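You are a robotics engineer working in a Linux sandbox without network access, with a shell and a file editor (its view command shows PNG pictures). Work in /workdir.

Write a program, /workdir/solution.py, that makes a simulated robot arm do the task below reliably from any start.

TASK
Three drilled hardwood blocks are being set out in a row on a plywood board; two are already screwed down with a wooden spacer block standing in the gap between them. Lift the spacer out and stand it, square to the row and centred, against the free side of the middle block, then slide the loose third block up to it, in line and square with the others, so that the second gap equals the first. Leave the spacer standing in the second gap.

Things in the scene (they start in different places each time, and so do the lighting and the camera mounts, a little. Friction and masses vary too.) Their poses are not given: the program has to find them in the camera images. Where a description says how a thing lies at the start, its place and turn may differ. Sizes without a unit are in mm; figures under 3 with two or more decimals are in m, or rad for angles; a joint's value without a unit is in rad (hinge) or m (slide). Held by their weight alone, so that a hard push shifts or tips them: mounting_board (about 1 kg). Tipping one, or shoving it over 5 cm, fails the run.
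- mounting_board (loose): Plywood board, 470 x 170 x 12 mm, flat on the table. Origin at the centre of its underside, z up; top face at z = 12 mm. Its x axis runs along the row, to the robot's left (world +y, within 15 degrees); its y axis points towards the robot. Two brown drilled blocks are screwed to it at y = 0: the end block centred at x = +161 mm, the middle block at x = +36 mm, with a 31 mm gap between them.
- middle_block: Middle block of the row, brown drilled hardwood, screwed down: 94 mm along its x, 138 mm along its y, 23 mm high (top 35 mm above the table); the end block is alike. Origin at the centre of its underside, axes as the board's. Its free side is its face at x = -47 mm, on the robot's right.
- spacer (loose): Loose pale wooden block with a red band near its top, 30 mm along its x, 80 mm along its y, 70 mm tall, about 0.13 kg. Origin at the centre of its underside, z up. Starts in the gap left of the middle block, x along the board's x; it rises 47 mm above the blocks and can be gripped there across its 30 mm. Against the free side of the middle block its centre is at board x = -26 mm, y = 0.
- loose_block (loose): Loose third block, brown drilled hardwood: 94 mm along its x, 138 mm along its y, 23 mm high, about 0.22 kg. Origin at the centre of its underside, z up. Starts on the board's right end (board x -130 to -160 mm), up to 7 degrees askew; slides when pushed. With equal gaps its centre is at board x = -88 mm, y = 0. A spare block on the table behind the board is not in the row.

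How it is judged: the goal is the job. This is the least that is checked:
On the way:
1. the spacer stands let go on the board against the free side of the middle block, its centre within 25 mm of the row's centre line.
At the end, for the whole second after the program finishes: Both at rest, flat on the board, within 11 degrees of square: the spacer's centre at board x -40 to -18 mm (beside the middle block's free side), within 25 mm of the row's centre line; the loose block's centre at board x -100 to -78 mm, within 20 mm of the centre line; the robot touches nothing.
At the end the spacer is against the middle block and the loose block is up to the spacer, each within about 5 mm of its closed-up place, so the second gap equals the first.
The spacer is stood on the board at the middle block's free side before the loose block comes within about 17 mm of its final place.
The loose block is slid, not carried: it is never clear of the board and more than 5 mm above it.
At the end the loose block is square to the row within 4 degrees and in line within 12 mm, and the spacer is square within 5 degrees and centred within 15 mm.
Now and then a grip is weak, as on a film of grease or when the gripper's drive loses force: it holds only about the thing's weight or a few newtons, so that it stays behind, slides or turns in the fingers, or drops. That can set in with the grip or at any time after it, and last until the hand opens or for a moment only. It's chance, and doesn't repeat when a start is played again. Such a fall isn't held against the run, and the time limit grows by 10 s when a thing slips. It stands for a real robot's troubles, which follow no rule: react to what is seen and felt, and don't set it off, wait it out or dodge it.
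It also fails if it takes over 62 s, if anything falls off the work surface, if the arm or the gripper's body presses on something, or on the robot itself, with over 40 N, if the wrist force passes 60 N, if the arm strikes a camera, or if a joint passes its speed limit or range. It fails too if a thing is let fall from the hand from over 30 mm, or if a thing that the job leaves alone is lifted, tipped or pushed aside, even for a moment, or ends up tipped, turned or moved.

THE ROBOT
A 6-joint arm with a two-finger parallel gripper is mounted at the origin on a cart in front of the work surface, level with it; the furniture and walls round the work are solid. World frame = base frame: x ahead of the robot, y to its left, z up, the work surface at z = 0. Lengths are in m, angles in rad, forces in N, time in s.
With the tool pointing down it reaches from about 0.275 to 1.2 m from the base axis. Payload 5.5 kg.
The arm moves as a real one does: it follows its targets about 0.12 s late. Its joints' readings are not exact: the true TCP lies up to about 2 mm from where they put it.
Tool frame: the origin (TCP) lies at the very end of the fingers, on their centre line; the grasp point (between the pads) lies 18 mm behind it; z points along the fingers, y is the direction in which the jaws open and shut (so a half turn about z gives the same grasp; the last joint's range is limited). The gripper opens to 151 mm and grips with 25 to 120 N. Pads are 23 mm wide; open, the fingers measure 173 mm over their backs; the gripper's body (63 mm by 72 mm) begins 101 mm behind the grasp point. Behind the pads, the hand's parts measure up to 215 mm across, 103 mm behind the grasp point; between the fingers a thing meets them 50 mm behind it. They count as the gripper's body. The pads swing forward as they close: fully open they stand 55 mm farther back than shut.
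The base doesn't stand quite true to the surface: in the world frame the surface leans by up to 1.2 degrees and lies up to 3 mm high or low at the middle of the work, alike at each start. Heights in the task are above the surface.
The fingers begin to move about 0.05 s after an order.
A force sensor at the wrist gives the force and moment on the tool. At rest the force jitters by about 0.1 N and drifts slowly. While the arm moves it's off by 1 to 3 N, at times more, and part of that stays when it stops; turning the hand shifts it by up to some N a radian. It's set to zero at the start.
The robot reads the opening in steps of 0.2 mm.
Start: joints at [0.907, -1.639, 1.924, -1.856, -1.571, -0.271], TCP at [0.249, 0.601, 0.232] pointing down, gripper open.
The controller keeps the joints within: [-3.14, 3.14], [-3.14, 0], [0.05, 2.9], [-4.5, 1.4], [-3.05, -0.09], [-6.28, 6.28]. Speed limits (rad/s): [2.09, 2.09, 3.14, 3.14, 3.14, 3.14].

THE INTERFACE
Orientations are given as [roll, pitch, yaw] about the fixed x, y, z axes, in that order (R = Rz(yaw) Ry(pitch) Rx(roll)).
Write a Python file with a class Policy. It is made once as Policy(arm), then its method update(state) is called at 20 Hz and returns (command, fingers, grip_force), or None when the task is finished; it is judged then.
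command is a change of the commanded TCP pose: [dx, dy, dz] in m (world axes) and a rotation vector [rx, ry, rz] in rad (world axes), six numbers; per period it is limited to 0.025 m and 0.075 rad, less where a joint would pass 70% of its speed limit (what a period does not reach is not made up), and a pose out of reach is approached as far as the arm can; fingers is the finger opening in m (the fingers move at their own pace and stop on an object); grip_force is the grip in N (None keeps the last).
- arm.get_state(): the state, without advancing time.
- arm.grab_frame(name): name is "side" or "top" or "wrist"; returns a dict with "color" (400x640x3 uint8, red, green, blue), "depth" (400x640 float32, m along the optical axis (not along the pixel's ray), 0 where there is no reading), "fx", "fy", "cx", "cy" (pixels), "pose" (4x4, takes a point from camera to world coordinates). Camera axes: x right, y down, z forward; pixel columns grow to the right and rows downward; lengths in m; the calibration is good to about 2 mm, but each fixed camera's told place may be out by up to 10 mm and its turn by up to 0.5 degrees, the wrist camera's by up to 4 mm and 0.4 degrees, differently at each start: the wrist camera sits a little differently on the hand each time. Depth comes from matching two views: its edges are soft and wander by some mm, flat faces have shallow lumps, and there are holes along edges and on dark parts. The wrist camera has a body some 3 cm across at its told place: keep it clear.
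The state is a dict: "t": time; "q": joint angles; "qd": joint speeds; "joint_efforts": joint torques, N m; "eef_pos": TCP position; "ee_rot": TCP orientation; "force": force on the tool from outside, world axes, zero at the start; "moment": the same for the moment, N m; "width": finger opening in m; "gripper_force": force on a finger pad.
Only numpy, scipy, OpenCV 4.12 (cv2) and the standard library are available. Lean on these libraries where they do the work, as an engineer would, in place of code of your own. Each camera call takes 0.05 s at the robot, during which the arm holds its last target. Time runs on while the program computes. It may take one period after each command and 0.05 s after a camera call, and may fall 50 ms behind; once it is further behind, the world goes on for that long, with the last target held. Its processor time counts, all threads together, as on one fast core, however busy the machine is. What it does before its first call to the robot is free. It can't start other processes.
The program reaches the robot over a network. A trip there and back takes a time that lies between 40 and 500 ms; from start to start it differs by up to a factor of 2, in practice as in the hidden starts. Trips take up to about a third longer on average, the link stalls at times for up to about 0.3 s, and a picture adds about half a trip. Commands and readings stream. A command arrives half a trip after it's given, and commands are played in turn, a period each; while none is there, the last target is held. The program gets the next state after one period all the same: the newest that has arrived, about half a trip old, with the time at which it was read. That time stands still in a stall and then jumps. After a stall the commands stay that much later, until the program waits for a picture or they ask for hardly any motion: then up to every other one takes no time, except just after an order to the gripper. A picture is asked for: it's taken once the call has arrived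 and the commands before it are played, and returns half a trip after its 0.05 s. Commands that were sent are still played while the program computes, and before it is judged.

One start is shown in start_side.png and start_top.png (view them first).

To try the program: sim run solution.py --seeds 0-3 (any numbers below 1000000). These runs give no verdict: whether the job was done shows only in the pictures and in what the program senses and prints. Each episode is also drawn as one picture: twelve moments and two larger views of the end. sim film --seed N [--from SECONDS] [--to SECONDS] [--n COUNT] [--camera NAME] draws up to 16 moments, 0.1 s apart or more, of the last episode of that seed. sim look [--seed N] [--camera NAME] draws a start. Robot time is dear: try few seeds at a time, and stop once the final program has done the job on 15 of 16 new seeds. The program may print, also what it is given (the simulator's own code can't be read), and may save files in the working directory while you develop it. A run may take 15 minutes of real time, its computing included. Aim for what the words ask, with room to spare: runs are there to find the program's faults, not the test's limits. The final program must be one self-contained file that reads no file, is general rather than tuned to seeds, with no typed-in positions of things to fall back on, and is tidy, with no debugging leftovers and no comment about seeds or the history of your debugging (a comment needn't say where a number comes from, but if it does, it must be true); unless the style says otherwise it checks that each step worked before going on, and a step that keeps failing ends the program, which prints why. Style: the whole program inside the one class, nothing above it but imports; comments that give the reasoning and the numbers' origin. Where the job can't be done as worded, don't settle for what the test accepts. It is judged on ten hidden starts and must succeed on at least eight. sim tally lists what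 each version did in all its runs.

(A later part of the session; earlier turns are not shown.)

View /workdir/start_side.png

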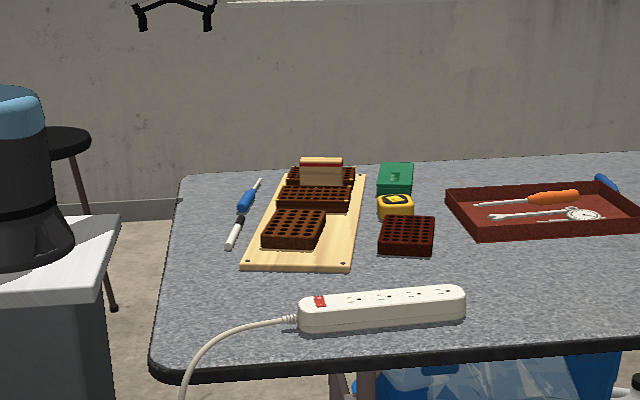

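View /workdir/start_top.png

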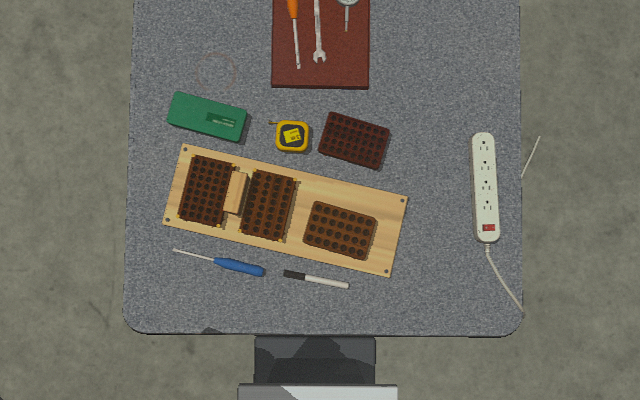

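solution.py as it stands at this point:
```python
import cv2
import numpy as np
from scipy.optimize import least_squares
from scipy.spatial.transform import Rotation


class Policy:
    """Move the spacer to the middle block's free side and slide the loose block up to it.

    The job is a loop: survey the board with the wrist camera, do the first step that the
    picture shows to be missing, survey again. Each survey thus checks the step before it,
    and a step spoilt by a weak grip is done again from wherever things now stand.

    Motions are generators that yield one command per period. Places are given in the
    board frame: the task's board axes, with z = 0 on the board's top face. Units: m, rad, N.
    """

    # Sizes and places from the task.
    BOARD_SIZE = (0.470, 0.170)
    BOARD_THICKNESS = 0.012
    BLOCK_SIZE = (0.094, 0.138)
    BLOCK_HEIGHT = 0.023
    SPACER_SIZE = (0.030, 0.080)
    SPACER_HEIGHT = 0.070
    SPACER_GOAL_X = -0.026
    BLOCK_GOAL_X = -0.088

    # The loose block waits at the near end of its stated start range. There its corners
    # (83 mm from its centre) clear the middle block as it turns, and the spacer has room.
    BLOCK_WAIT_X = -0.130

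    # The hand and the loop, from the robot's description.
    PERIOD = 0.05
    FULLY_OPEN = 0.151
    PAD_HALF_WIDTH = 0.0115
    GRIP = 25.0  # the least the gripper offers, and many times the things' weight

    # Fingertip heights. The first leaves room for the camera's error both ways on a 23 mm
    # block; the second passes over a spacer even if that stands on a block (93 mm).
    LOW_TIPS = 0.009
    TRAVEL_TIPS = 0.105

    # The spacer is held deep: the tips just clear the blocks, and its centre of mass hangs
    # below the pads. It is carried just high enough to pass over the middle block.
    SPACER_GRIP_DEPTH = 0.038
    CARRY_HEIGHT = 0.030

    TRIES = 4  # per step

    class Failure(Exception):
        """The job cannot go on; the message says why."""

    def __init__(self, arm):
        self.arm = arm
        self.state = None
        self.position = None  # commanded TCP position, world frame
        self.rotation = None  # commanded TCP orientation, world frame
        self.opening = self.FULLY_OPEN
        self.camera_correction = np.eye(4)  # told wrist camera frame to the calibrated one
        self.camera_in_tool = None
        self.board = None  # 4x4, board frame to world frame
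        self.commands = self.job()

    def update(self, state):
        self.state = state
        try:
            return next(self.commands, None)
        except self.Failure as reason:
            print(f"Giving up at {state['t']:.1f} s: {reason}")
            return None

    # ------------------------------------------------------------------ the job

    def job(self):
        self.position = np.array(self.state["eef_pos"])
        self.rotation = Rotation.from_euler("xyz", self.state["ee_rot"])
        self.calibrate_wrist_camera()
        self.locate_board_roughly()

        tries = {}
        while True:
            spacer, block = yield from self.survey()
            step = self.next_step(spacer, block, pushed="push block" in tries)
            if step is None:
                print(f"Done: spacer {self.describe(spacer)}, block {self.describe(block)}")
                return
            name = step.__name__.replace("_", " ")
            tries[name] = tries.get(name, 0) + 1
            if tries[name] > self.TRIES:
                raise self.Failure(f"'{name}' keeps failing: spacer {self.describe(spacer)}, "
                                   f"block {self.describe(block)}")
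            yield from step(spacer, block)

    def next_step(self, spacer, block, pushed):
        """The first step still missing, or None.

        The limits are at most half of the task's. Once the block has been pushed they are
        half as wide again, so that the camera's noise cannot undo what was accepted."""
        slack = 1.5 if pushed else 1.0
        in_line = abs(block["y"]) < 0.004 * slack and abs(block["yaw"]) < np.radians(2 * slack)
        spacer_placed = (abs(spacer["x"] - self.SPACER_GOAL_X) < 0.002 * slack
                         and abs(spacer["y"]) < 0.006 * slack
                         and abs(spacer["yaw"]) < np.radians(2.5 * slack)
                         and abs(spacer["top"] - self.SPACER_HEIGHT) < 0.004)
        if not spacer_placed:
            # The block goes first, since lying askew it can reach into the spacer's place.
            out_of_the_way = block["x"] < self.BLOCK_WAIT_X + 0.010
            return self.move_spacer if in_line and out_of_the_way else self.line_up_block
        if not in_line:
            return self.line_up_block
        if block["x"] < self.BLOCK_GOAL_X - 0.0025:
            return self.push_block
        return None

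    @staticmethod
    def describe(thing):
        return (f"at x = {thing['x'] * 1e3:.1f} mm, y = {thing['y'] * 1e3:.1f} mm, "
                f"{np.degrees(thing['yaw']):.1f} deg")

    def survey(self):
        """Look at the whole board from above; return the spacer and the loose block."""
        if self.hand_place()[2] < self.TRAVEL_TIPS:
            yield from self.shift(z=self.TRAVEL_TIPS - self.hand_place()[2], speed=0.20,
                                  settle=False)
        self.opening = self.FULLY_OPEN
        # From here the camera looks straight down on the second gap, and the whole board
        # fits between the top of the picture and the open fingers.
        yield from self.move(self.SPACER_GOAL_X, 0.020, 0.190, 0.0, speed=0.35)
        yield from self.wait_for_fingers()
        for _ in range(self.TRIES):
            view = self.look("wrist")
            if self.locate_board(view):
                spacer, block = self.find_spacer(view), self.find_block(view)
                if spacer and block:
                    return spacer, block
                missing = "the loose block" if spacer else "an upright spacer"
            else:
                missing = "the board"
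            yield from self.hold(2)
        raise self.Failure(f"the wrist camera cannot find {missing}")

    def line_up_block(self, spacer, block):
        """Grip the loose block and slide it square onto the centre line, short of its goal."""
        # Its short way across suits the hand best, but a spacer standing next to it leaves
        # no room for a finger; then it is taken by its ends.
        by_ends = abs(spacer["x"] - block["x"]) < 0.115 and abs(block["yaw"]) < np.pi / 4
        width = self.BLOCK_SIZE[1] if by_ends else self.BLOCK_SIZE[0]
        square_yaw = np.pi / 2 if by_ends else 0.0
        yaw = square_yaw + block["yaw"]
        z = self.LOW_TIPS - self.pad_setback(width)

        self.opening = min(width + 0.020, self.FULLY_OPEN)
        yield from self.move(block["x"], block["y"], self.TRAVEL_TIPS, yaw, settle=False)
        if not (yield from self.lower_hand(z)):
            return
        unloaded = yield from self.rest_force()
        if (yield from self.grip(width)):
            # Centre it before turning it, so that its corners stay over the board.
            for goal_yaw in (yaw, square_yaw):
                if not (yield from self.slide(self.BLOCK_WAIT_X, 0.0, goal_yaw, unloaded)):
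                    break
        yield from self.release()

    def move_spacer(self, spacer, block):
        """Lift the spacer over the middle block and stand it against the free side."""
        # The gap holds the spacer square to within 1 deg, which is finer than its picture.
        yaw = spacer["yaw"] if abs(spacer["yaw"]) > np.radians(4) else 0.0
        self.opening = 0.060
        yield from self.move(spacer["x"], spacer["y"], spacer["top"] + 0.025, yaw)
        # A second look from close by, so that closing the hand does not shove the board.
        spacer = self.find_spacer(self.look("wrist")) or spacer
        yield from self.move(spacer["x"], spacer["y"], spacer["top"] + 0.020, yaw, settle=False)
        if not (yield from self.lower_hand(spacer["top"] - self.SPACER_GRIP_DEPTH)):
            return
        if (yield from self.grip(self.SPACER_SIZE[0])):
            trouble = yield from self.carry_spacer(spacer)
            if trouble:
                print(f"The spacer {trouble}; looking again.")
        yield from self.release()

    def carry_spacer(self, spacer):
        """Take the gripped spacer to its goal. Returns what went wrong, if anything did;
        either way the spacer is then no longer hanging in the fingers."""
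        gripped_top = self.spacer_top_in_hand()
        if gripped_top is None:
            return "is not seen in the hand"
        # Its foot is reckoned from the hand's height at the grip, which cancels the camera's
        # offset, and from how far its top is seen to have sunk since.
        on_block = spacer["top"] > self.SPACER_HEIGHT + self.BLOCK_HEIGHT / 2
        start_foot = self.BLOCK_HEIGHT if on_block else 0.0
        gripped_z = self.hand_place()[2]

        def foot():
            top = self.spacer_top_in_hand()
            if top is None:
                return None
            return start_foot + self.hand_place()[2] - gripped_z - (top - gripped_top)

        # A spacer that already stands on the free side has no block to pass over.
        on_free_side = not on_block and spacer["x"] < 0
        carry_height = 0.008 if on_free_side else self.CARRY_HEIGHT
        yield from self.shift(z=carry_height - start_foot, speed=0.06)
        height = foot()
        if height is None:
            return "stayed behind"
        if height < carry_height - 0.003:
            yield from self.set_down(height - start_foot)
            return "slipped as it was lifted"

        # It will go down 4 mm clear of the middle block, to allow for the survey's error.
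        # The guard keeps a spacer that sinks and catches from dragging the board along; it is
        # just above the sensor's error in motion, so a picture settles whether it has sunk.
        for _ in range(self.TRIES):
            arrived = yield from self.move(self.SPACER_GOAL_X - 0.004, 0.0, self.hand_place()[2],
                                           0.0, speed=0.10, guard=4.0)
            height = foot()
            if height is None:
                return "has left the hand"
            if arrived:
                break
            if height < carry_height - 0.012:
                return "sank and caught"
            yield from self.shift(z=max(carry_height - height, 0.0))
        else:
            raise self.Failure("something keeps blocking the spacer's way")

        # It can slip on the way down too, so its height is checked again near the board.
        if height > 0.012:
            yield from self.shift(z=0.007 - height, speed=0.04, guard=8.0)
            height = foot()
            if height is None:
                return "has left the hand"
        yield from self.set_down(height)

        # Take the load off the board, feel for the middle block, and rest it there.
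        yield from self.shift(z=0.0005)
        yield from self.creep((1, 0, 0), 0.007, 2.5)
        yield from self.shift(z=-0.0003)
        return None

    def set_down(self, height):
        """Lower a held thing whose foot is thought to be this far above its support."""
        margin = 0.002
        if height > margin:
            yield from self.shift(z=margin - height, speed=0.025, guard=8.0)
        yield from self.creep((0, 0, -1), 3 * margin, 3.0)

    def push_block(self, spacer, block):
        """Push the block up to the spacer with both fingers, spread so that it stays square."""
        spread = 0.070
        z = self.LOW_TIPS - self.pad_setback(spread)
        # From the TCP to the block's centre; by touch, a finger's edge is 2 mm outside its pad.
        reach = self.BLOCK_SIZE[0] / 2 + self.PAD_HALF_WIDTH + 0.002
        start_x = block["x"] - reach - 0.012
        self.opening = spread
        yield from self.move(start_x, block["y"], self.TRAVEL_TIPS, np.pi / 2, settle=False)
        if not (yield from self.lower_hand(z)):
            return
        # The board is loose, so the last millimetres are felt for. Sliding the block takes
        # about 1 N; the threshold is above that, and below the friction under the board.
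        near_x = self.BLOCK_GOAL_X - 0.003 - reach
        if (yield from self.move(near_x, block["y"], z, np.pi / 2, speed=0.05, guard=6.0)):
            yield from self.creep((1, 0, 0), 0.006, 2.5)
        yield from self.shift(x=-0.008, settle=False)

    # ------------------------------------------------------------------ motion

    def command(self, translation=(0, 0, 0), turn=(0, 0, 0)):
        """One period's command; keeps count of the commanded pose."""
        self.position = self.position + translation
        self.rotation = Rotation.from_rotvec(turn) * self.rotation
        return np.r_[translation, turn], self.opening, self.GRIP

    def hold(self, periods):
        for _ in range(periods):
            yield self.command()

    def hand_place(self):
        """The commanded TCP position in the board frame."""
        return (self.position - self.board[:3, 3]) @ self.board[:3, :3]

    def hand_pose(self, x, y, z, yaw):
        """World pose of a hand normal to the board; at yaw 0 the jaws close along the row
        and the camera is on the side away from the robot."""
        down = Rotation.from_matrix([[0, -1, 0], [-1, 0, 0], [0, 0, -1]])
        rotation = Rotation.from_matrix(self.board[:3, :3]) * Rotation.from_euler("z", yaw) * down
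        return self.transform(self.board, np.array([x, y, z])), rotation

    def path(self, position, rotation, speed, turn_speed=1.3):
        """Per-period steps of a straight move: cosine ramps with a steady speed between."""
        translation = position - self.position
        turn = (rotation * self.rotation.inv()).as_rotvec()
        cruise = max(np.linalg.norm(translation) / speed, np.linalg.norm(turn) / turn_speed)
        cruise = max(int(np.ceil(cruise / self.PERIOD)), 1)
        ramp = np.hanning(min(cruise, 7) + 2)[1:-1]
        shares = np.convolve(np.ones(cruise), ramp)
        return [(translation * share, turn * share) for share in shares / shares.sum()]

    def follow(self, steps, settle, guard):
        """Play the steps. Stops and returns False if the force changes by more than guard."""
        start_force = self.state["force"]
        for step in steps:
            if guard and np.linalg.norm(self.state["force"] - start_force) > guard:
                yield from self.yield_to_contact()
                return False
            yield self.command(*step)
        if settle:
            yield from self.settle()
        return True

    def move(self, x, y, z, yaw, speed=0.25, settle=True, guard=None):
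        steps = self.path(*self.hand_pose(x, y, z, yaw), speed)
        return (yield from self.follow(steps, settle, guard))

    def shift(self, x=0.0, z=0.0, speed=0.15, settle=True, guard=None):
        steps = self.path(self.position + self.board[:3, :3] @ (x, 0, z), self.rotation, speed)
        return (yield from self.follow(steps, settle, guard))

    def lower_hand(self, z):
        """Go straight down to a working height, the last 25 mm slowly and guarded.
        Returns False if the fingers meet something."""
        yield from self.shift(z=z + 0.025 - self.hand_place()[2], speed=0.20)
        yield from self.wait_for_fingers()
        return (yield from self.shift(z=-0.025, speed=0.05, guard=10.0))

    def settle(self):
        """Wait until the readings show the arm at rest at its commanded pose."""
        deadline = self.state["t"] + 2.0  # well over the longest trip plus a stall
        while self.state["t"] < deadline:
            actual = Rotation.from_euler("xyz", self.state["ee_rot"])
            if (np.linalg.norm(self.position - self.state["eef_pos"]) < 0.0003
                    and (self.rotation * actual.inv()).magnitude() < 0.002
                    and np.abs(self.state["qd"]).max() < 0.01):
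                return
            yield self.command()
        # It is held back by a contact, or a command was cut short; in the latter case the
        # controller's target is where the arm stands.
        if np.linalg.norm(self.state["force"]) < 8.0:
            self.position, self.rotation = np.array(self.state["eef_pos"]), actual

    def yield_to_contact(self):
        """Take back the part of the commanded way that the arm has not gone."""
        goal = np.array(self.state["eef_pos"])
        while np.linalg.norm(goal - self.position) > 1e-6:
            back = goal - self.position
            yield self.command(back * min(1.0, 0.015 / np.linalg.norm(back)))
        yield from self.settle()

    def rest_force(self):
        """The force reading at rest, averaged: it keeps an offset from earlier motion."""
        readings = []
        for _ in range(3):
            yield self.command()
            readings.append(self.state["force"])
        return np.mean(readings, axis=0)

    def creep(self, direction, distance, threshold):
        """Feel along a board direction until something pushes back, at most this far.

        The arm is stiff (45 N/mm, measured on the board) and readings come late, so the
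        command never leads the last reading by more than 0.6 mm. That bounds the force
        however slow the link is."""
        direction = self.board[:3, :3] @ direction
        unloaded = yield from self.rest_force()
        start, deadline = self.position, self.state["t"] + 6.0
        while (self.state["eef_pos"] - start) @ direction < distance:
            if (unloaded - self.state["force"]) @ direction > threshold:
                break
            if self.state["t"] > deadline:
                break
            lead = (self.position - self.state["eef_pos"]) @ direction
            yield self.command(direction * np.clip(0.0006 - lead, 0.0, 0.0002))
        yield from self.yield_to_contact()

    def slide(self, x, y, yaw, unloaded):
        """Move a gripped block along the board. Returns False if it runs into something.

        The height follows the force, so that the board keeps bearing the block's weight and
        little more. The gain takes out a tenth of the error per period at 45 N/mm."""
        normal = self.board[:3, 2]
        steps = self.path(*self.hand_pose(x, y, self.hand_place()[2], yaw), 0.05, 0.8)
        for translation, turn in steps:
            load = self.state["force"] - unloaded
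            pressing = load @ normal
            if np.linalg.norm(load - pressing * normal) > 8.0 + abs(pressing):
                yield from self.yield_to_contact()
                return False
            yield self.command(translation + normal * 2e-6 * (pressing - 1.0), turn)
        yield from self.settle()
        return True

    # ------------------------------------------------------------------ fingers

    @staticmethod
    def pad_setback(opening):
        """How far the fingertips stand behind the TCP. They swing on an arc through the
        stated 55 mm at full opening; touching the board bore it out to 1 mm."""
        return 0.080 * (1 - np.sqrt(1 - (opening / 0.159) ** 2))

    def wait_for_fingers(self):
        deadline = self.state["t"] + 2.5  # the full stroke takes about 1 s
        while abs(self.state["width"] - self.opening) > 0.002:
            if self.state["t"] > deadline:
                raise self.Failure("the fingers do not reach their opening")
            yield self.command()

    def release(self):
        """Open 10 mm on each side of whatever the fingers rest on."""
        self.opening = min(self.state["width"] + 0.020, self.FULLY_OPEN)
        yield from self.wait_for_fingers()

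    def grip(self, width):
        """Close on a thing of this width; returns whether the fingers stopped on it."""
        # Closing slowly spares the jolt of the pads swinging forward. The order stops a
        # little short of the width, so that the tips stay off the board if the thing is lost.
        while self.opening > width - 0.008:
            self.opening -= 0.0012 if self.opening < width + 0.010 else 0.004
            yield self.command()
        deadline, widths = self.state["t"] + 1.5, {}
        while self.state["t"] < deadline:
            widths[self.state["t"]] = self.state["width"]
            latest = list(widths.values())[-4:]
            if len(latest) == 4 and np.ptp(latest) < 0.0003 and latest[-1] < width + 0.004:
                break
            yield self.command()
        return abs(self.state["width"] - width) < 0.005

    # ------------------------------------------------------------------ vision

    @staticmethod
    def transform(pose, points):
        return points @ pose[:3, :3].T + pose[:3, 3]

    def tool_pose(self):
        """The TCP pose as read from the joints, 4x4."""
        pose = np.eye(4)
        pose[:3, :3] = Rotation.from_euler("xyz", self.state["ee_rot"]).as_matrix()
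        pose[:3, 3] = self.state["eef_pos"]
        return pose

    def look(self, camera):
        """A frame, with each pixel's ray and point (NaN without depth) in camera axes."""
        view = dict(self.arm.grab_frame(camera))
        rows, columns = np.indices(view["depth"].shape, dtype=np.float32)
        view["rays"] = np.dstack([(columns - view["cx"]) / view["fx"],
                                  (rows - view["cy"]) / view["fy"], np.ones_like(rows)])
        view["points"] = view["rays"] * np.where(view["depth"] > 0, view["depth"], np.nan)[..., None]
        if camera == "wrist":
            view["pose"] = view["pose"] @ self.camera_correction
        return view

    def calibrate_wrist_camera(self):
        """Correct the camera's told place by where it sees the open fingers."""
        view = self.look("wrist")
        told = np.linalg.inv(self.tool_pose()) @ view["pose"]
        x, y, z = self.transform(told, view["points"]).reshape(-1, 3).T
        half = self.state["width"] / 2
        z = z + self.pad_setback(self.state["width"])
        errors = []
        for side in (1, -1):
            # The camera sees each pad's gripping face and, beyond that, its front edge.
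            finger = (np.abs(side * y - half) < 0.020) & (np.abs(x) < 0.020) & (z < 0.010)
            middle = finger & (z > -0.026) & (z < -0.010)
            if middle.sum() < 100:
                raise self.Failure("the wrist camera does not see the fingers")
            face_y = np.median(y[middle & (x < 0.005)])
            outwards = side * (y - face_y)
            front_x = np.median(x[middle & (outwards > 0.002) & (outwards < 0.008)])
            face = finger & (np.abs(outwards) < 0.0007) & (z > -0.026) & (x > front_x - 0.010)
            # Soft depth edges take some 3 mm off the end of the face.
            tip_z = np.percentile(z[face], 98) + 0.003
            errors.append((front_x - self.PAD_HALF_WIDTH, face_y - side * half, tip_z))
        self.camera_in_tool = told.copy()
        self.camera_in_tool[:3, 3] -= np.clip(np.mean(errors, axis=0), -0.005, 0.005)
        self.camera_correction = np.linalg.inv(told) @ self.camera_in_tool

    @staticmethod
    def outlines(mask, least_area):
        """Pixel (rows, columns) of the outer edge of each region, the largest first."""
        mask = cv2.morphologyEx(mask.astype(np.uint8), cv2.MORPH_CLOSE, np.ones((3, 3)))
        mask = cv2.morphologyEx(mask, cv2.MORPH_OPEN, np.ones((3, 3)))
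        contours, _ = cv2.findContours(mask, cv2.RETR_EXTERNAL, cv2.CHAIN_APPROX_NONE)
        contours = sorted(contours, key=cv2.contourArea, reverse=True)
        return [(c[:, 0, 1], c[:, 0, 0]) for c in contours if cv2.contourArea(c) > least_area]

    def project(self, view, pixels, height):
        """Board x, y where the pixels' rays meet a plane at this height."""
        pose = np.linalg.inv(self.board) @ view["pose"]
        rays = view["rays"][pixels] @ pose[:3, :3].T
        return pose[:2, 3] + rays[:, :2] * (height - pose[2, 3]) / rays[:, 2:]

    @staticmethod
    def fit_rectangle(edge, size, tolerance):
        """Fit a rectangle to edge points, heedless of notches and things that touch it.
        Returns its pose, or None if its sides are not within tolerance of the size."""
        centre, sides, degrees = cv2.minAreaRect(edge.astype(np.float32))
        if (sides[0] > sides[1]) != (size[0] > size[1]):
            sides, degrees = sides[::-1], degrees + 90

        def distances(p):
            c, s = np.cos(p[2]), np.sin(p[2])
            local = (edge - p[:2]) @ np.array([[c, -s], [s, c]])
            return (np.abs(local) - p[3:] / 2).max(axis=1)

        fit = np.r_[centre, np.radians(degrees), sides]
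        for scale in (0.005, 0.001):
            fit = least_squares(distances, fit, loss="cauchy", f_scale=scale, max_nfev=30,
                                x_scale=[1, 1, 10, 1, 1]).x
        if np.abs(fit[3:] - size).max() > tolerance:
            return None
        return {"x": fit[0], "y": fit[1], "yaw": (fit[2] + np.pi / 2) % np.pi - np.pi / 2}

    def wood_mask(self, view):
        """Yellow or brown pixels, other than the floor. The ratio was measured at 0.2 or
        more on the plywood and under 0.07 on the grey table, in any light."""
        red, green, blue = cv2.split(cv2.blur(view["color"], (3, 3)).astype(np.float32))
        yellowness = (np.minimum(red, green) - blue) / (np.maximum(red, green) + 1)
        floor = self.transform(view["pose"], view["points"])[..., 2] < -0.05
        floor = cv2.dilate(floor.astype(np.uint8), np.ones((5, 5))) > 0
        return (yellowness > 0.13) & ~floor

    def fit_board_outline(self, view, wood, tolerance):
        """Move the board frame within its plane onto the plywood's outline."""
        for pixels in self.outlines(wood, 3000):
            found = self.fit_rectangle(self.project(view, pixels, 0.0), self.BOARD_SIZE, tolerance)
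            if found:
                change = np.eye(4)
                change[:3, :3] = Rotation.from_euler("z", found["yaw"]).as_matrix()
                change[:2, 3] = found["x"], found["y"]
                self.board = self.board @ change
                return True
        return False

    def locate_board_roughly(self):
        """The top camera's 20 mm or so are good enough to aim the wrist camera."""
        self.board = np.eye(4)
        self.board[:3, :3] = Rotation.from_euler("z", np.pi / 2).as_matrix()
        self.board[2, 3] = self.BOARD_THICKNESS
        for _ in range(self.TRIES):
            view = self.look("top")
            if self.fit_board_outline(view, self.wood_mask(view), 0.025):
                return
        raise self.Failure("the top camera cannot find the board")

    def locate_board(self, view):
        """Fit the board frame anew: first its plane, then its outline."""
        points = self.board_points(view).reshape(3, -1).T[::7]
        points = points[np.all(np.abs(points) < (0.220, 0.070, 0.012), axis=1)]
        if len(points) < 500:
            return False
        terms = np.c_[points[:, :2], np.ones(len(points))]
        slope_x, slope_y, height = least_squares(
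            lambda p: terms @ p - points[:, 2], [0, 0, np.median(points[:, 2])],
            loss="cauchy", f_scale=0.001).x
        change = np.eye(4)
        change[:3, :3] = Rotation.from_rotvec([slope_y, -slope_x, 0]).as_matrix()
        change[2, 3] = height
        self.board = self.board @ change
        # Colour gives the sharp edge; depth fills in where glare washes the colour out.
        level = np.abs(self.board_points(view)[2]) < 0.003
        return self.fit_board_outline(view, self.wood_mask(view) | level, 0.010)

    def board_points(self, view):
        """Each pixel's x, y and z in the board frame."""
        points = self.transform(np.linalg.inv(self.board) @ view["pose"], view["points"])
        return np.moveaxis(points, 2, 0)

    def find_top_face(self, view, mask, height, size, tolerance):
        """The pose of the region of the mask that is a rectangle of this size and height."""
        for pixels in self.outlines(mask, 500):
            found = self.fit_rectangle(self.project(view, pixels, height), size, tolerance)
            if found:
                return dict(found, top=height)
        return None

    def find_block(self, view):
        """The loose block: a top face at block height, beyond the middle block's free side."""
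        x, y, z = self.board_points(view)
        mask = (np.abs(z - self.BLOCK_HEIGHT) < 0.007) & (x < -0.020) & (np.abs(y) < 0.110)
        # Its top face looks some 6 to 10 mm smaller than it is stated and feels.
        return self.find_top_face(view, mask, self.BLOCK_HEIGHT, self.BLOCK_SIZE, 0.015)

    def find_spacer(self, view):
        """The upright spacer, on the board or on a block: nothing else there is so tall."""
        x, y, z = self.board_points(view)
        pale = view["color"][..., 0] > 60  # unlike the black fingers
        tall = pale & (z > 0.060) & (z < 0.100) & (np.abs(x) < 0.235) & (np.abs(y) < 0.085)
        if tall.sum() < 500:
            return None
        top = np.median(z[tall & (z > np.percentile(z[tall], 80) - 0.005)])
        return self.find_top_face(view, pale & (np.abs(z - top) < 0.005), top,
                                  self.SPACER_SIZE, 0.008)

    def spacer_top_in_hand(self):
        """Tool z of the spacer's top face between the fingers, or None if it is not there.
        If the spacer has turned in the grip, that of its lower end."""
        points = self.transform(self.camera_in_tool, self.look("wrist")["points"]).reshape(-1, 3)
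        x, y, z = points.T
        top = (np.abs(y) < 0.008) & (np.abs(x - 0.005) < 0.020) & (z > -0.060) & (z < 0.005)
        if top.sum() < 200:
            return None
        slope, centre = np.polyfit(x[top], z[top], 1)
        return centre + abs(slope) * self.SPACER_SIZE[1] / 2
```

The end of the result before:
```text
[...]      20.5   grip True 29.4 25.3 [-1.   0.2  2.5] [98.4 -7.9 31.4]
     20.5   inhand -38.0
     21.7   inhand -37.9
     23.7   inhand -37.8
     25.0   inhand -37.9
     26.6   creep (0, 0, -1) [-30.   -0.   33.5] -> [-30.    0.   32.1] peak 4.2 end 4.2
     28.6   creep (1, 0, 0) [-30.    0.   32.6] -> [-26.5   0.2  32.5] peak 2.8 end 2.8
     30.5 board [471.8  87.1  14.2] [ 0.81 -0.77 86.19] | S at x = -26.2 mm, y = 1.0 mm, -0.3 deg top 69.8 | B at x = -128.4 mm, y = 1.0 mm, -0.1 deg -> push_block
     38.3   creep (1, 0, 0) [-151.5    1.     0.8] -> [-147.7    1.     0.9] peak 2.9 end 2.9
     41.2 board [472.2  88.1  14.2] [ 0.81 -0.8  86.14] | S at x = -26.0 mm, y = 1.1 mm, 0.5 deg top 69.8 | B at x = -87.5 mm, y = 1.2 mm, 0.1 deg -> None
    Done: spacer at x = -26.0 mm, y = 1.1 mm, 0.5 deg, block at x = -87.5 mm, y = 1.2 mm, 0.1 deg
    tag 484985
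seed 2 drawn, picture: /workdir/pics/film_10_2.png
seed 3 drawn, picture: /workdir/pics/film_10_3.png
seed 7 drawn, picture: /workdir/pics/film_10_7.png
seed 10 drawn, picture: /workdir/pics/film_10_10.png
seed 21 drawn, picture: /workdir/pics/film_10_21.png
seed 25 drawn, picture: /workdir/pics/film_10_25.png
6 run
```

```bash
cd /workdir; cat > ed.py <<'E'
s=open('solution.py').read()
def rep(a,b):
    global s
    assert s.count(a)==1,(s.count(a),a); s=s.replace(a,b)
def between(a,b,new):
    global s
    i=s.index(a); j=s.index(b,i); s=s[:i]+new+s[j:]
between('    def settle','    def yield_to_contact','''    def settle(self):
        """Wait until the readings show the arm at rest at its commanded pose, give or take
        what it yields under a light load."""
        deadline = self.state["t"] + 2.0  # well over the longest trip plus a stall
        while self.state["t"] < deadline:
            actual = Rotation.from_euler("xyz", self.state["ee_rot"])
            if (np.linalg.norm(self.position - self.state["eef_pos"]) < 0.001
                    and (self.rotation * actual.inv()).magnitude() < 0.005
                    and np.abs(self.state["qd"]).max() < 0.006):
                return
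            yield self.command()
        # With nothing holding the arm back, a command must have been cut short, and the
        # controller's target is where the arm stands.
        if np.linalg.norm(self.state["force"]) < 8.0:
            self.position, self.rotation = np.array(self.state["eef_pos"]), actual

''')
rep("self.creep((1, 0, 0), 0.006, 2.5)","self.creep((1, 0, 0), 0.007, 2.5)")
rep("normal * 2e-6 *","normal * 3e-6 *")
rep("The gain takes out a tenth of the error per period at 45 N/mm.","The gain takes out a seventh of the error per period at 45 N/mm.")
open('solution.py','w').write(s)
E
python3 ed.py
cat > inj.py <<'E'

_Q=Policy
class Policy(_Q):
    n=0; done=False; k=0; loose=False
    def grip(s,w):
        r=yield from super().grip(w); s.n+=1; s.w0=s.state['width']; s.gw=w; s.held=True; return r
    def release(s):
        s.held=False
        if s.loose: s.loose=False; s.done=True
        yield from super().release()
    held=False
    def push_block(s,sp,b):
        if MODE=='ends' and not s.done:
            s.done=True; b=dict(b,y=b['y']+0.065)   # one finger only: knocks the block askew
            s.opening=0.07
            yield from s.move(b['x']-0.075,0.045,0.105,np.pi/2); s.opening=0.0
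            yield from s.lower_hand(0.009); yield from s.shift(x=0.030,speed=.04); yield from s.shift(x=-0.01); return
        yield from super().push_block(sp,b)
    def update(s,st):
        r=super().update(st)
        if r is None or s.done or not s.held: return r
        x,y,z=s.hand_place(); sp=s.gw<.05
        go={'behind':sp,'lift':sp and z>.05,'start':sp and x<.0975 and z>.055,'mid':sp and x<.04,'blip':sp and x<.04,'down':sp and x<-.025 and z<.055,'block':not sp,'ends':False}[MODE]
        if go and not s.loose: s.loose=True; s.P('INJECT',MODE)
        if s.loose:
            s.k+=1
            if MODE in('blip','down') and s.k>4: s.done=True; s.loose=False; return r
            return r[0],s.w0+(0.006 if MODE=='block' else 0.0015),r[2]
        return r
E
i=100; for m in behind start mid blip down ends; do (cat solution.py dev_tail.py inj.py; echo "MODE='$m'") > dev_$m.py; i=$((i+1)); sim run dev_$m.py --seeds $i > out_$m.txt 2>&1; echo "=== $m"; cut -c1-190 out_$m.txt; done
```

```text
=== behind
seed 101: ran (50.73 s, 0.06 s of it while the program computed)
  peaks (forces smoothed over 0.04 s; joint_speed as a share of its limit): {'wrist_N': 9.02, 'joint_speed': 0.49}
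  printed:
      0.0 cal [1.  1.  1.5]
      2.5 board [461.7 110.1  15.1] [ 1.02 -0.47 87.85] | S at x = 96.9 mm, y = 9.0 mm, 0.3 deg top 69.7 | B at x = -151.9 mm, y = -5.6 mm, 2.4 deg -> line_up_block
      7.2   grip True 93.9 27.7 [-0.2  2.3  8. ] [-151.9   -5.6   -6.5]
      8.2   slide True [-2.4 -1.   2.1] [0.2 2.7 8. ] dz 0.15
      8.8   slide True [-1.8 -0.8  2.4] [-0.1  0.2  3.5] dz 0.01
     11.3 board [461.7 110.1  15.2] [ 1.05 -0.54 87.81] | S at x = 97.3 mm, y = 8.4 mm, 0.0 deg top 69.5 | B at x = -129.5 mm, y = -0.2 mm, 0.4 deg -> move_spacer
     16.0   grip True 29.4 25.2 [-0.   0.4  1.9] [99.1  7.7 32. ]
     16.0   inhand -37.9
     16.0 INJECT behind
     17.3   inhand -8.1
     20.4   creep (0, 0, -1) [99.1  7.7 62. ] -> [99.1  7.7 55.9] peak 0.4 end 0.1
    The spacer slipped as it was lifted; looking again.
     22.2 board [461.8 109.9  15.2] [ 1.04 -0.55 87.82] | S at x = 97.2 mm, y = 8.5 mm, 0.3 deg top 69.5 | B at x = -129.7 mm, y = -0.1 mm, -0.0 deg -> move_spacer
     26.9   grip True 29.4 25.1 [1.  0.6 2.7] [99.1  7.8 31.9]
     26.9   inhand -37.9
     28.2   inhand -37.9
     30.5   inhand -38.0
     32.0   inhand -37.9
     33.9   creep (0, 0, -1) [-30.    0.   33.9] -> [-30.    0.   32.1] peak 10.2 end 10.2
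     36.3   creep (1, 0, 0) [-30.    0.   32.6] -> [-25.1   0.1  32.5] peak 2.7 end 2.7
     38.2 board [461.8 110.1  15.2] [ 1.05 -0.52 87.82] | S at x = -25.6 mm, y = 1.1 mm, -0.2 deg top 69.8 | B at x = -129.7 mm, y = -0.0 mm, 0.3 deg -> push_block
     46.3   creep (1, 0, 0) [-151.5   -0.     0.8] -> [-147.1   -0.     0.9] peak 3.2 end 3.2
     49.2 board [461.9 110.4  15.3] [ 1.05 -0.55 87.83] | S at x = -25.7 mm, y = 1.2 mm, 0.1 deg top 69.7 | B at x = -87.4 mm, y = -0.1 mm, 0.2 deg -> None
    Done: spacer at x = -25.7 mm, y = 1.2 mm, 0.1 deg, block at x = -87.4 mm, y = -0.1 mm, 0.2 deg
    tag 486183
seed 101 drawn, picture: /workdir/pics/film_11_101.png
1 run
=== start
seed 102: ran (50.98 s, 0.1 s of it while the program computed)
  peaks (forces smoothed over 0.04 s; joint_speed as a share of its limit): {'wrist_N': 6.76, 'joint_speed': 0.49}
  printed:
      0.0 cal [-2.   1.5 -3. ]
      2.7 board [435.3  12.4  14.9] [ 0.97 -0.31 84.16] | S at x = 96.8 mm, y = -1.5 mm, -0.2 deg top 69.6 | B at x = -126.7 mm, y = -0.9 mm, -71.7 deg -> line_up_block
      7.4   grip True 93.9 28.5 [1.  1.2 5.7] [-126.7   -0.9   -6.5]
      7.9   slide True [ 0.8 -0.7  3.4] [2.1 1.3 6.2] dz 0.04
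     10.1   slide True [-1.5 -1.   0.6] [1.6 1.2 4. ] dz 0.13
     12.5 board [435.1  12.3  15. ] [ 0.9  -0.38 84.2 ] | S at x = 96.5 mm, y = -1.4 mm, -0.6 deg top 69.5 | B at x = -129.6 mm, y = -0.2 mm, 0.0 deg -> move_spacer
     17.1   grip True 29.4 25.4 [0.1 0.4 2. ] [99.3 -2.4 31.9]
     17.1   inhand -37.8
     18.3   inhand -37.9
     18.5 INJECT start
     20.2   inhand -7.6
     22.9   creep (0, 0, -1) [-30.   -0.   61.9] -> [-30.    0.   55.8] peak 0.4 end 0.0
     25.6   creep (1, 0, 0) [-30.    0.   56.3] -> [-24.2  -0.1  56.5] peak 2.9 end 2.9
     27.2 board [435.1  12.2  15.1] [ 0.92 -0.37 84.27] | S at x = -26.3 mm, y = -6.4 mm, -0.1 deg top 69.4 | B at x = -129.5 mm, y = -0.0 mm, 0.2 deg -> move_spacer
     31.4   grip True 29.4 25.3 [ 0.2 -0.3  1.7] [-25.6  -7.1  31.5]
     31.4   inhand -38.0
     32.1   inhand -37.9
     32.6   inhand -37.9
     34.4   creep (0, 0, -1) [-30.    0.   33.5] -> [-30.    0.1  31.6] peak 6.6 end 6.6
     36.5   creep (1, 0, 0) [-30.    0.1  32.1] -> [-24.8   0.2  32. ] peak 2.7 end 2.7
     38.4 board [435.3  12.4  15. ] [ 0.86 -0.37 84.18] | S at x = -26.0 mm, y = 0.8 mm, -0.4 deg top 69.5 | B at x = -129.7 mm, y = -0.3 mm, 0.3 deg -> push_block
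     46.5   creep (1, 0, 0) [-151.5   -0.3    0.8] -> [-146.3   -0.3    0.9] peak 2.7 end 2.7
     49.5 board [435.2  12.9  15.1] [ 0.93 -0.39 84.23] | S at x = -26.0 mm, y = 0.9 mm, -0.1 deg top 69.5 | B at x = -87.3 mm, y = -0.2 mm, -0.0 deg -> None
    Done: spacer at x = -26.0 mm, y = 0.9 mm, -0.1 deg, block at x = -87.3 mm, y = -0.2 mm, -0.0 deg
    tag 485445
seed 102 drawn, picture: /workdir/pics/film_12_102.png
1 run
=== mid
seed 103: ran (51.04 s, 0.13 s of it while the program computed)
  peaks (forces smoothed over 0.04 s; joint_speed as a share of its limit): {'wrist_N': 8.97, 'joint_speed': 0.47}
  printed:
      0.0 cal [ 1.  -0.6  0.8]
      2.7 board [441.6   8.4  14.8] [  0.92  -0.63 100.07] | S at x = 96.7 mm, y = -10.1 mm, 0.4 deg top 69.6 | B at x = -127.6 mm, y = -3.8 mm, -4.1 deg -> line_up_block
      7.0   grip True 93.9 27.7 [0.9 2.  7.8] [-127.6   -3.8   -6.5]
      7.5   slide True [ 0.2 -2.   3.6] [1.5 2.2 8. ] dz 0.06
      8.1   slide True [-0.4 -1.5  3.5] [1.1 0.  4.6] dz 0.02
     10.4 board [441.6   8.3  14.9] [  0.9   -0.69 100.06] | S at x = 96.7 mm, y = -9.8 mm, 0.3 deg top 69.4 | B at x = -129.1 mm, y = -0.2 mm, 0.1 deg -> move_spacer
     15.0   grip True 29.4 25.1 [1.2 0.5 2.7] [ 99.2 -10.5  31.5]
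     15.0   inhand -37.8
     16.2   inhand -37.8
     17.1 INJECT mid
     18.4   inhand -8.0
     21.4   creep (0, 0, -1) [-30.   -0.   61.5] -> [-30.   -0.   55.5] peak 0.6 end 0.4
     25.1   creep (1, 0, 0) [-30.  -0.  56.] -> [-22.9  -0.2  56.1] peak 1.7 end 1.6
     26.8 board [441.6   8.3  14.9] [  0.91  -0.62 100.07] | S at x = -28.4 mm, y = 10.0 mm, 0.5 deg top 69.5 | B at x = -129.2 mm, y = 0.0 mm, 0.1 deg -> move_spacer
     31.1   grip True 29.4 25.4 [0.1 0.1 1.9] [-28.    9.2  31.4]
     31.1   inhand -37.8
     31.8   inhand -37.6
     32.4   inhand -37.8
     34.2   creep (0, 0, -1) [-30.    0.   33.3] -> [-30.    0.1  31.6] peak 6.4 end 6.4
     36.4   creep (1, 0, 0) [-30.    0.1  32.1] -> [-25.2   0.1  32. ] peak 3.1 end 3.1
     38.3 board [441.6   8.3  14.9] [  0.97  -0.66 100.05] | S at x = -26.0 mm, y = 1.5 mm, 0.4 deg top 69.5 | B at x = -129.0 mm, y = -0.1 mm, 0.1 deg -> push_block
     46.5   creep (1, 0, 0) [-1.515e+02 -1.000e-01  8.000e-01] -> [-146.9   -0.2    1. ] peak 2.8 end 2.8
     49.6 board [441.7   8.5  15. ] [  0.93  -0.69 100.  ] | S at x = -25.7 mm, y = 1.4 mm, -0.0 deg top 69.4 | B at x = -87.2 mm, y = -0.6 mm, 0.1 deg -> None
    Done: spacer at x = -25.7 mm, y = 1.4 mm, -0.0 deg, block at x = -87.2 mm, y = -0.6 mm, 0.1 deg
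    tag 483652
seed 103 drawn, picture: /workdir/pics/film_13_103.png
1 run
=== blip
seed 104: ran (41.43 s, 0.11 s of it while the program computed)
  peaks (forces smoothed over 0.04 s; joint_speed as a share of its limit): {'wrist_N': 7.8, 'joint_speed': 0.49}
  printed:
      0.0 cal [1.2 2.3 1. ]
      2.6 board [529.3  62.9  13.8] [ 0.81 -0.26 79.16] | S at x = 97.2 mm, y = 5.7 mm, -0.6 deg top 69.6 | B at x = -172.4 mm, y = 2.5 mm, -2.7 deg -> line_up_block
      7.1   grip True 93.9 28.2 [0.5 2.2 6.5] [-172.4    2.5   -6.5]
      8.4   slide True [-2.5 -0.5  2.6] [0.5 2.4 6.9] dz 0.21
      9.0   slide True [-1.6 -0.1  2.8] [0.1 0.5 3.5] dz 0.02
     11.2 board [529.5  62.8  13.9] [ 0.94 -0.3  79.17] | S at x = 97.2 mm, y = 5.7 mm, -0.5 deg top 69.5 | B at x = -130.5 mm, y = 0.3 mm, 0.2 deg -> move_spacer
     15.7   grip True 29.4 25.4 [1.6 0.1 2. ] [99.5  5.6 32.2]
     15.7   inhand -38.0
     16.9   inhand -37.9
     17.8 INJECT blip
     18.6   GUARD [28.9  2.4 62.2]
     18.6   inhand -31.8
     20.4   inhand -31.7
     21.8   inhand -31.7
     23.8   creep (0, 0, -1) [-30.   -0.   40.4] -> [-30.    0.1  38.3] peak 3.7 end 3.7
     26.5   creep (1, 0, 0) [-30.    0.1  38.8] -> [-24.4   0.2  38.8] peak 2.6 end 2.6
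     28.4 board [529.5  62.8  13.9] [ 0.92 -0.26 79.12] | S at x = -26.1 mm, y = 0.3 mm, -0.6 deg top 69.7 | B at x = -130.3 mm, y = -0.0 mm, 0.2 deg -> push_block
     36.9   creep (1, 0, 0) [-151.5   -0.     0.8] -> [-146.4   -0.2    1. ] peak 3.5 end 3.5
     39.9 board [529.5  63.   13.9] [ 0.92 -0.27 79.12] | S at x = -25.6 mm, y = 0.2 mm, -0.1 deg top 69.7 | B at x = -87.5 mm, y = -0.0 mm, -0.4 deg -> None
    Done: spacer at x = -25.6 mm, y = 0.2 mm, -0.1 deg, block at x = -87.5 mm, y = -0.0 mm, -0.4 deg
    tag 484771
seed 104 drawn, picture: /workdir/pics/film_14_104.png
1 run
=== down
seed 105: ran (37.18 s, 0.18 s of it while the program computed)
  peaks (forces smoothed over 0.04 s; joint_speed as a share of its limit): {'wrist_N': 49.71, 'joint_speed': 0.48}
  printed:
      0.0 cal [-1.3 -2.3  0.4]
      2.6 board [527.3  79.   13.6] [ 0.87 -0.6  90.35] | S at x = 97.2 mm, y = -8.0 mm, -0.0 deg top 69.8 | B at x = -140.3 mm, y = -3.6 mm, 3.6 deg -> line_up_block
      7.1   grip True 93.9 27.7 [0.  2.3 7.8] [-140.3   -3.6   -6.5]
      7.8   slide True [-2.5 -1.1  2.6] [0.1 2.2 7.9] dz 0.12
      8.4   slide True [-1.5 -0.8  2.5] [0.1 0.3 4.1] dz 0.01
     10.6 board [527.1  79.   13.7] [ 0.77 -0.69 90.33] | S at x = 97.4 mm, y = -7.7 mm, 0.5 deg top 69.6 | B at x = -128.9 mm, y = -0.4 mm, -0.1 deg -> move_spacer
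     15.3   grip True 29.4 25.3 [-0.6  0.4  2.4] [98.9 -8.3 32. ]
     15.3   inhand -38.0
     16.5   inhand -38.1
     18.6   inhand -38.1
     19.0 INJECT down
     19.9   GUARD [-29.9  -0.1  50.2]
     19.9   inhand -21.8
     21.1   creep (0, 0, -1) [-29.9  -0.1  50.2] -> [-29.9  -0.1  48.4] peak 7.0 end 7.0
     23.3   creep (1, 0, 0) [-29.9  -0.1  48.9] -> [-25.9   0.   48.8] peak 3.1 end 3.1
     25.1 board [527.1  79.   13.7] [ 0.81 -0.64 90.41] | S at x = -26.2 mm, y = 2.3 mm, 0.2 deg top 69.9 | B at x = -129.1 mm, y = -0.3 mm, -0.3 deg -> push_block
     32.7   creep (1, 0, 0) [-151.5   -0.3    0.8] -> [-147.8   -0.3    0.8] peak 2.9 end 2.9
     35.7 board [527.1  79.2  13.8] [ 0.83 -0.7  90.46] | S at x = -26.1 mm, y = 2.0 mm, 0.6 deg top 69.8 | B at x = -87.8 mm, y = 0.1 mm, 0.0 deg -> None
    Done: spacer at x = -26.1 mm, y = 2.0 mm, 0.6 deg, block at x = -87.8 mm, y = 0.1 mm, 0.0 deg
    tag 486966
seed 105 drawn, picture: /workdir/pics/film_15_105.png
1 run
=== ends
seed 106: ran (59.55 s, 0.19 s of it while the program computed)
  peaks (forces smoothed over 0.04 s; joint_speed as a share of its limit): {'wrist_N': 16.39, 'joint_speed': 0.51}
  printed:
      0.0 cal [-1.1  0.7  1.9]
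      3.1 board [436.8  -2.8  14. ] [ 0.8  -0.74 84.56] | S at x = 97.2 mm, y = -7.1 mm, 0.9 deg top 69.5 | B at x = -129.0 mm, y = -15.5 mm, 89.3 deg -> line_up_block
      8.2   grip True 93.9 27.5 [1.8 1.5 8.4] [-129.   -15.5   -6.5]
      9.1   slide True [-0.5 -2.5  2.1] [2.1 1.4 8.6] dz 0.14
     11.7   slide True [-0.8 -3.6  1.8] [ 2.4 -0.2  4. ] dz 0.24
     14.1 board [437.   -2.9  14.2] [ 0.9  -0.78 84.57] | S at x = 97.4 mm, y = -6.5 mm, -0.0 deg top 69.4 | B at x = -128.4 mm, y = 1.8 mm, 0.0 deg -> move_spacer
     18.7   grip True 29.4 25.2 [-2.6  1.   3.6] [98.9 -6.4 31.2]
     18.7   inhand -37.8
     20.1   inhand -37.9
     22.1   inhand -37.9
     23.4   inhand -37.9
     24.9   creep (0, 0, -1) [-30.    0.   33.2] -> [-30.   0.  32.] peak 8.3 end 8.3
     26.8   creep (1, 0, 0) [-30.    0.   32.5] -> [-26.1   0.1  32.4] peak 4.1 end 4.1
     28.8 board [437.   -2.8  14.2] [ 0.87 -0.78 84.6 ] | S at x = -25.6 mm, y = 0.3 mm, -0.3 deg top 69.7 | B at x = -128.5 mm, y = 2.0 mm, 0.3 deg -> push_block
     37.8 board [437.2  -2.7  14.2] [ 0.92 -0.77 84.59] | S at x = -25.7 mm, y = 0.7 mm, -0.3 deg top 69.7 | B at x = -116.1 mm, y = -2.7 mm, -6.1 deg -> line_up_block
     43.0   grip True 135.9 35.8 [ 2.5  2.8 14.4] [-116.1   -2.7  -31.3]
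     43.9   slide True [ 2.  -1.3  7.2] [ 4.4  3.1 14.6] dz 0.37
     44.6   slide True [ 2.2 -1.1  6.6] [3.1 0.3 7.9] dz 0.10
     47.8 board [436.9  -2.6  14.1] [ 0.85 -0.76 84.62] | S at x = -25.8 mm, y = 0.4 mm, 0.0 deg top 69.7 | B at x = -129.9 mm, y = 0.2 mm, 0.1 deg -> push_block
     55.1   creep (1, 0, 0) [-151.5    0.2    0.8] -> [-148.3    0.2    0.9] peak 2.8 end 2.8
     58.1 board [437.1  -2.6  14.2] [ 0.9  -0.78 84.56] | S at x = -25.6 mm, y = 0.5 mm, 0.0 deg top 69.7 | B at x = -87.3 mm, y = -0.1 mm, -0.2 deg -> None
    Done: spacer at x = -25.6 mm, y = 0.5 mm, 0.0 deg, block at x = -87.3 mm, y = -0.1 mm, -0.2 deg
    tag 483152
seed 106 drawn, picture: /workdir/pics/film_16_106.png
1 run
```

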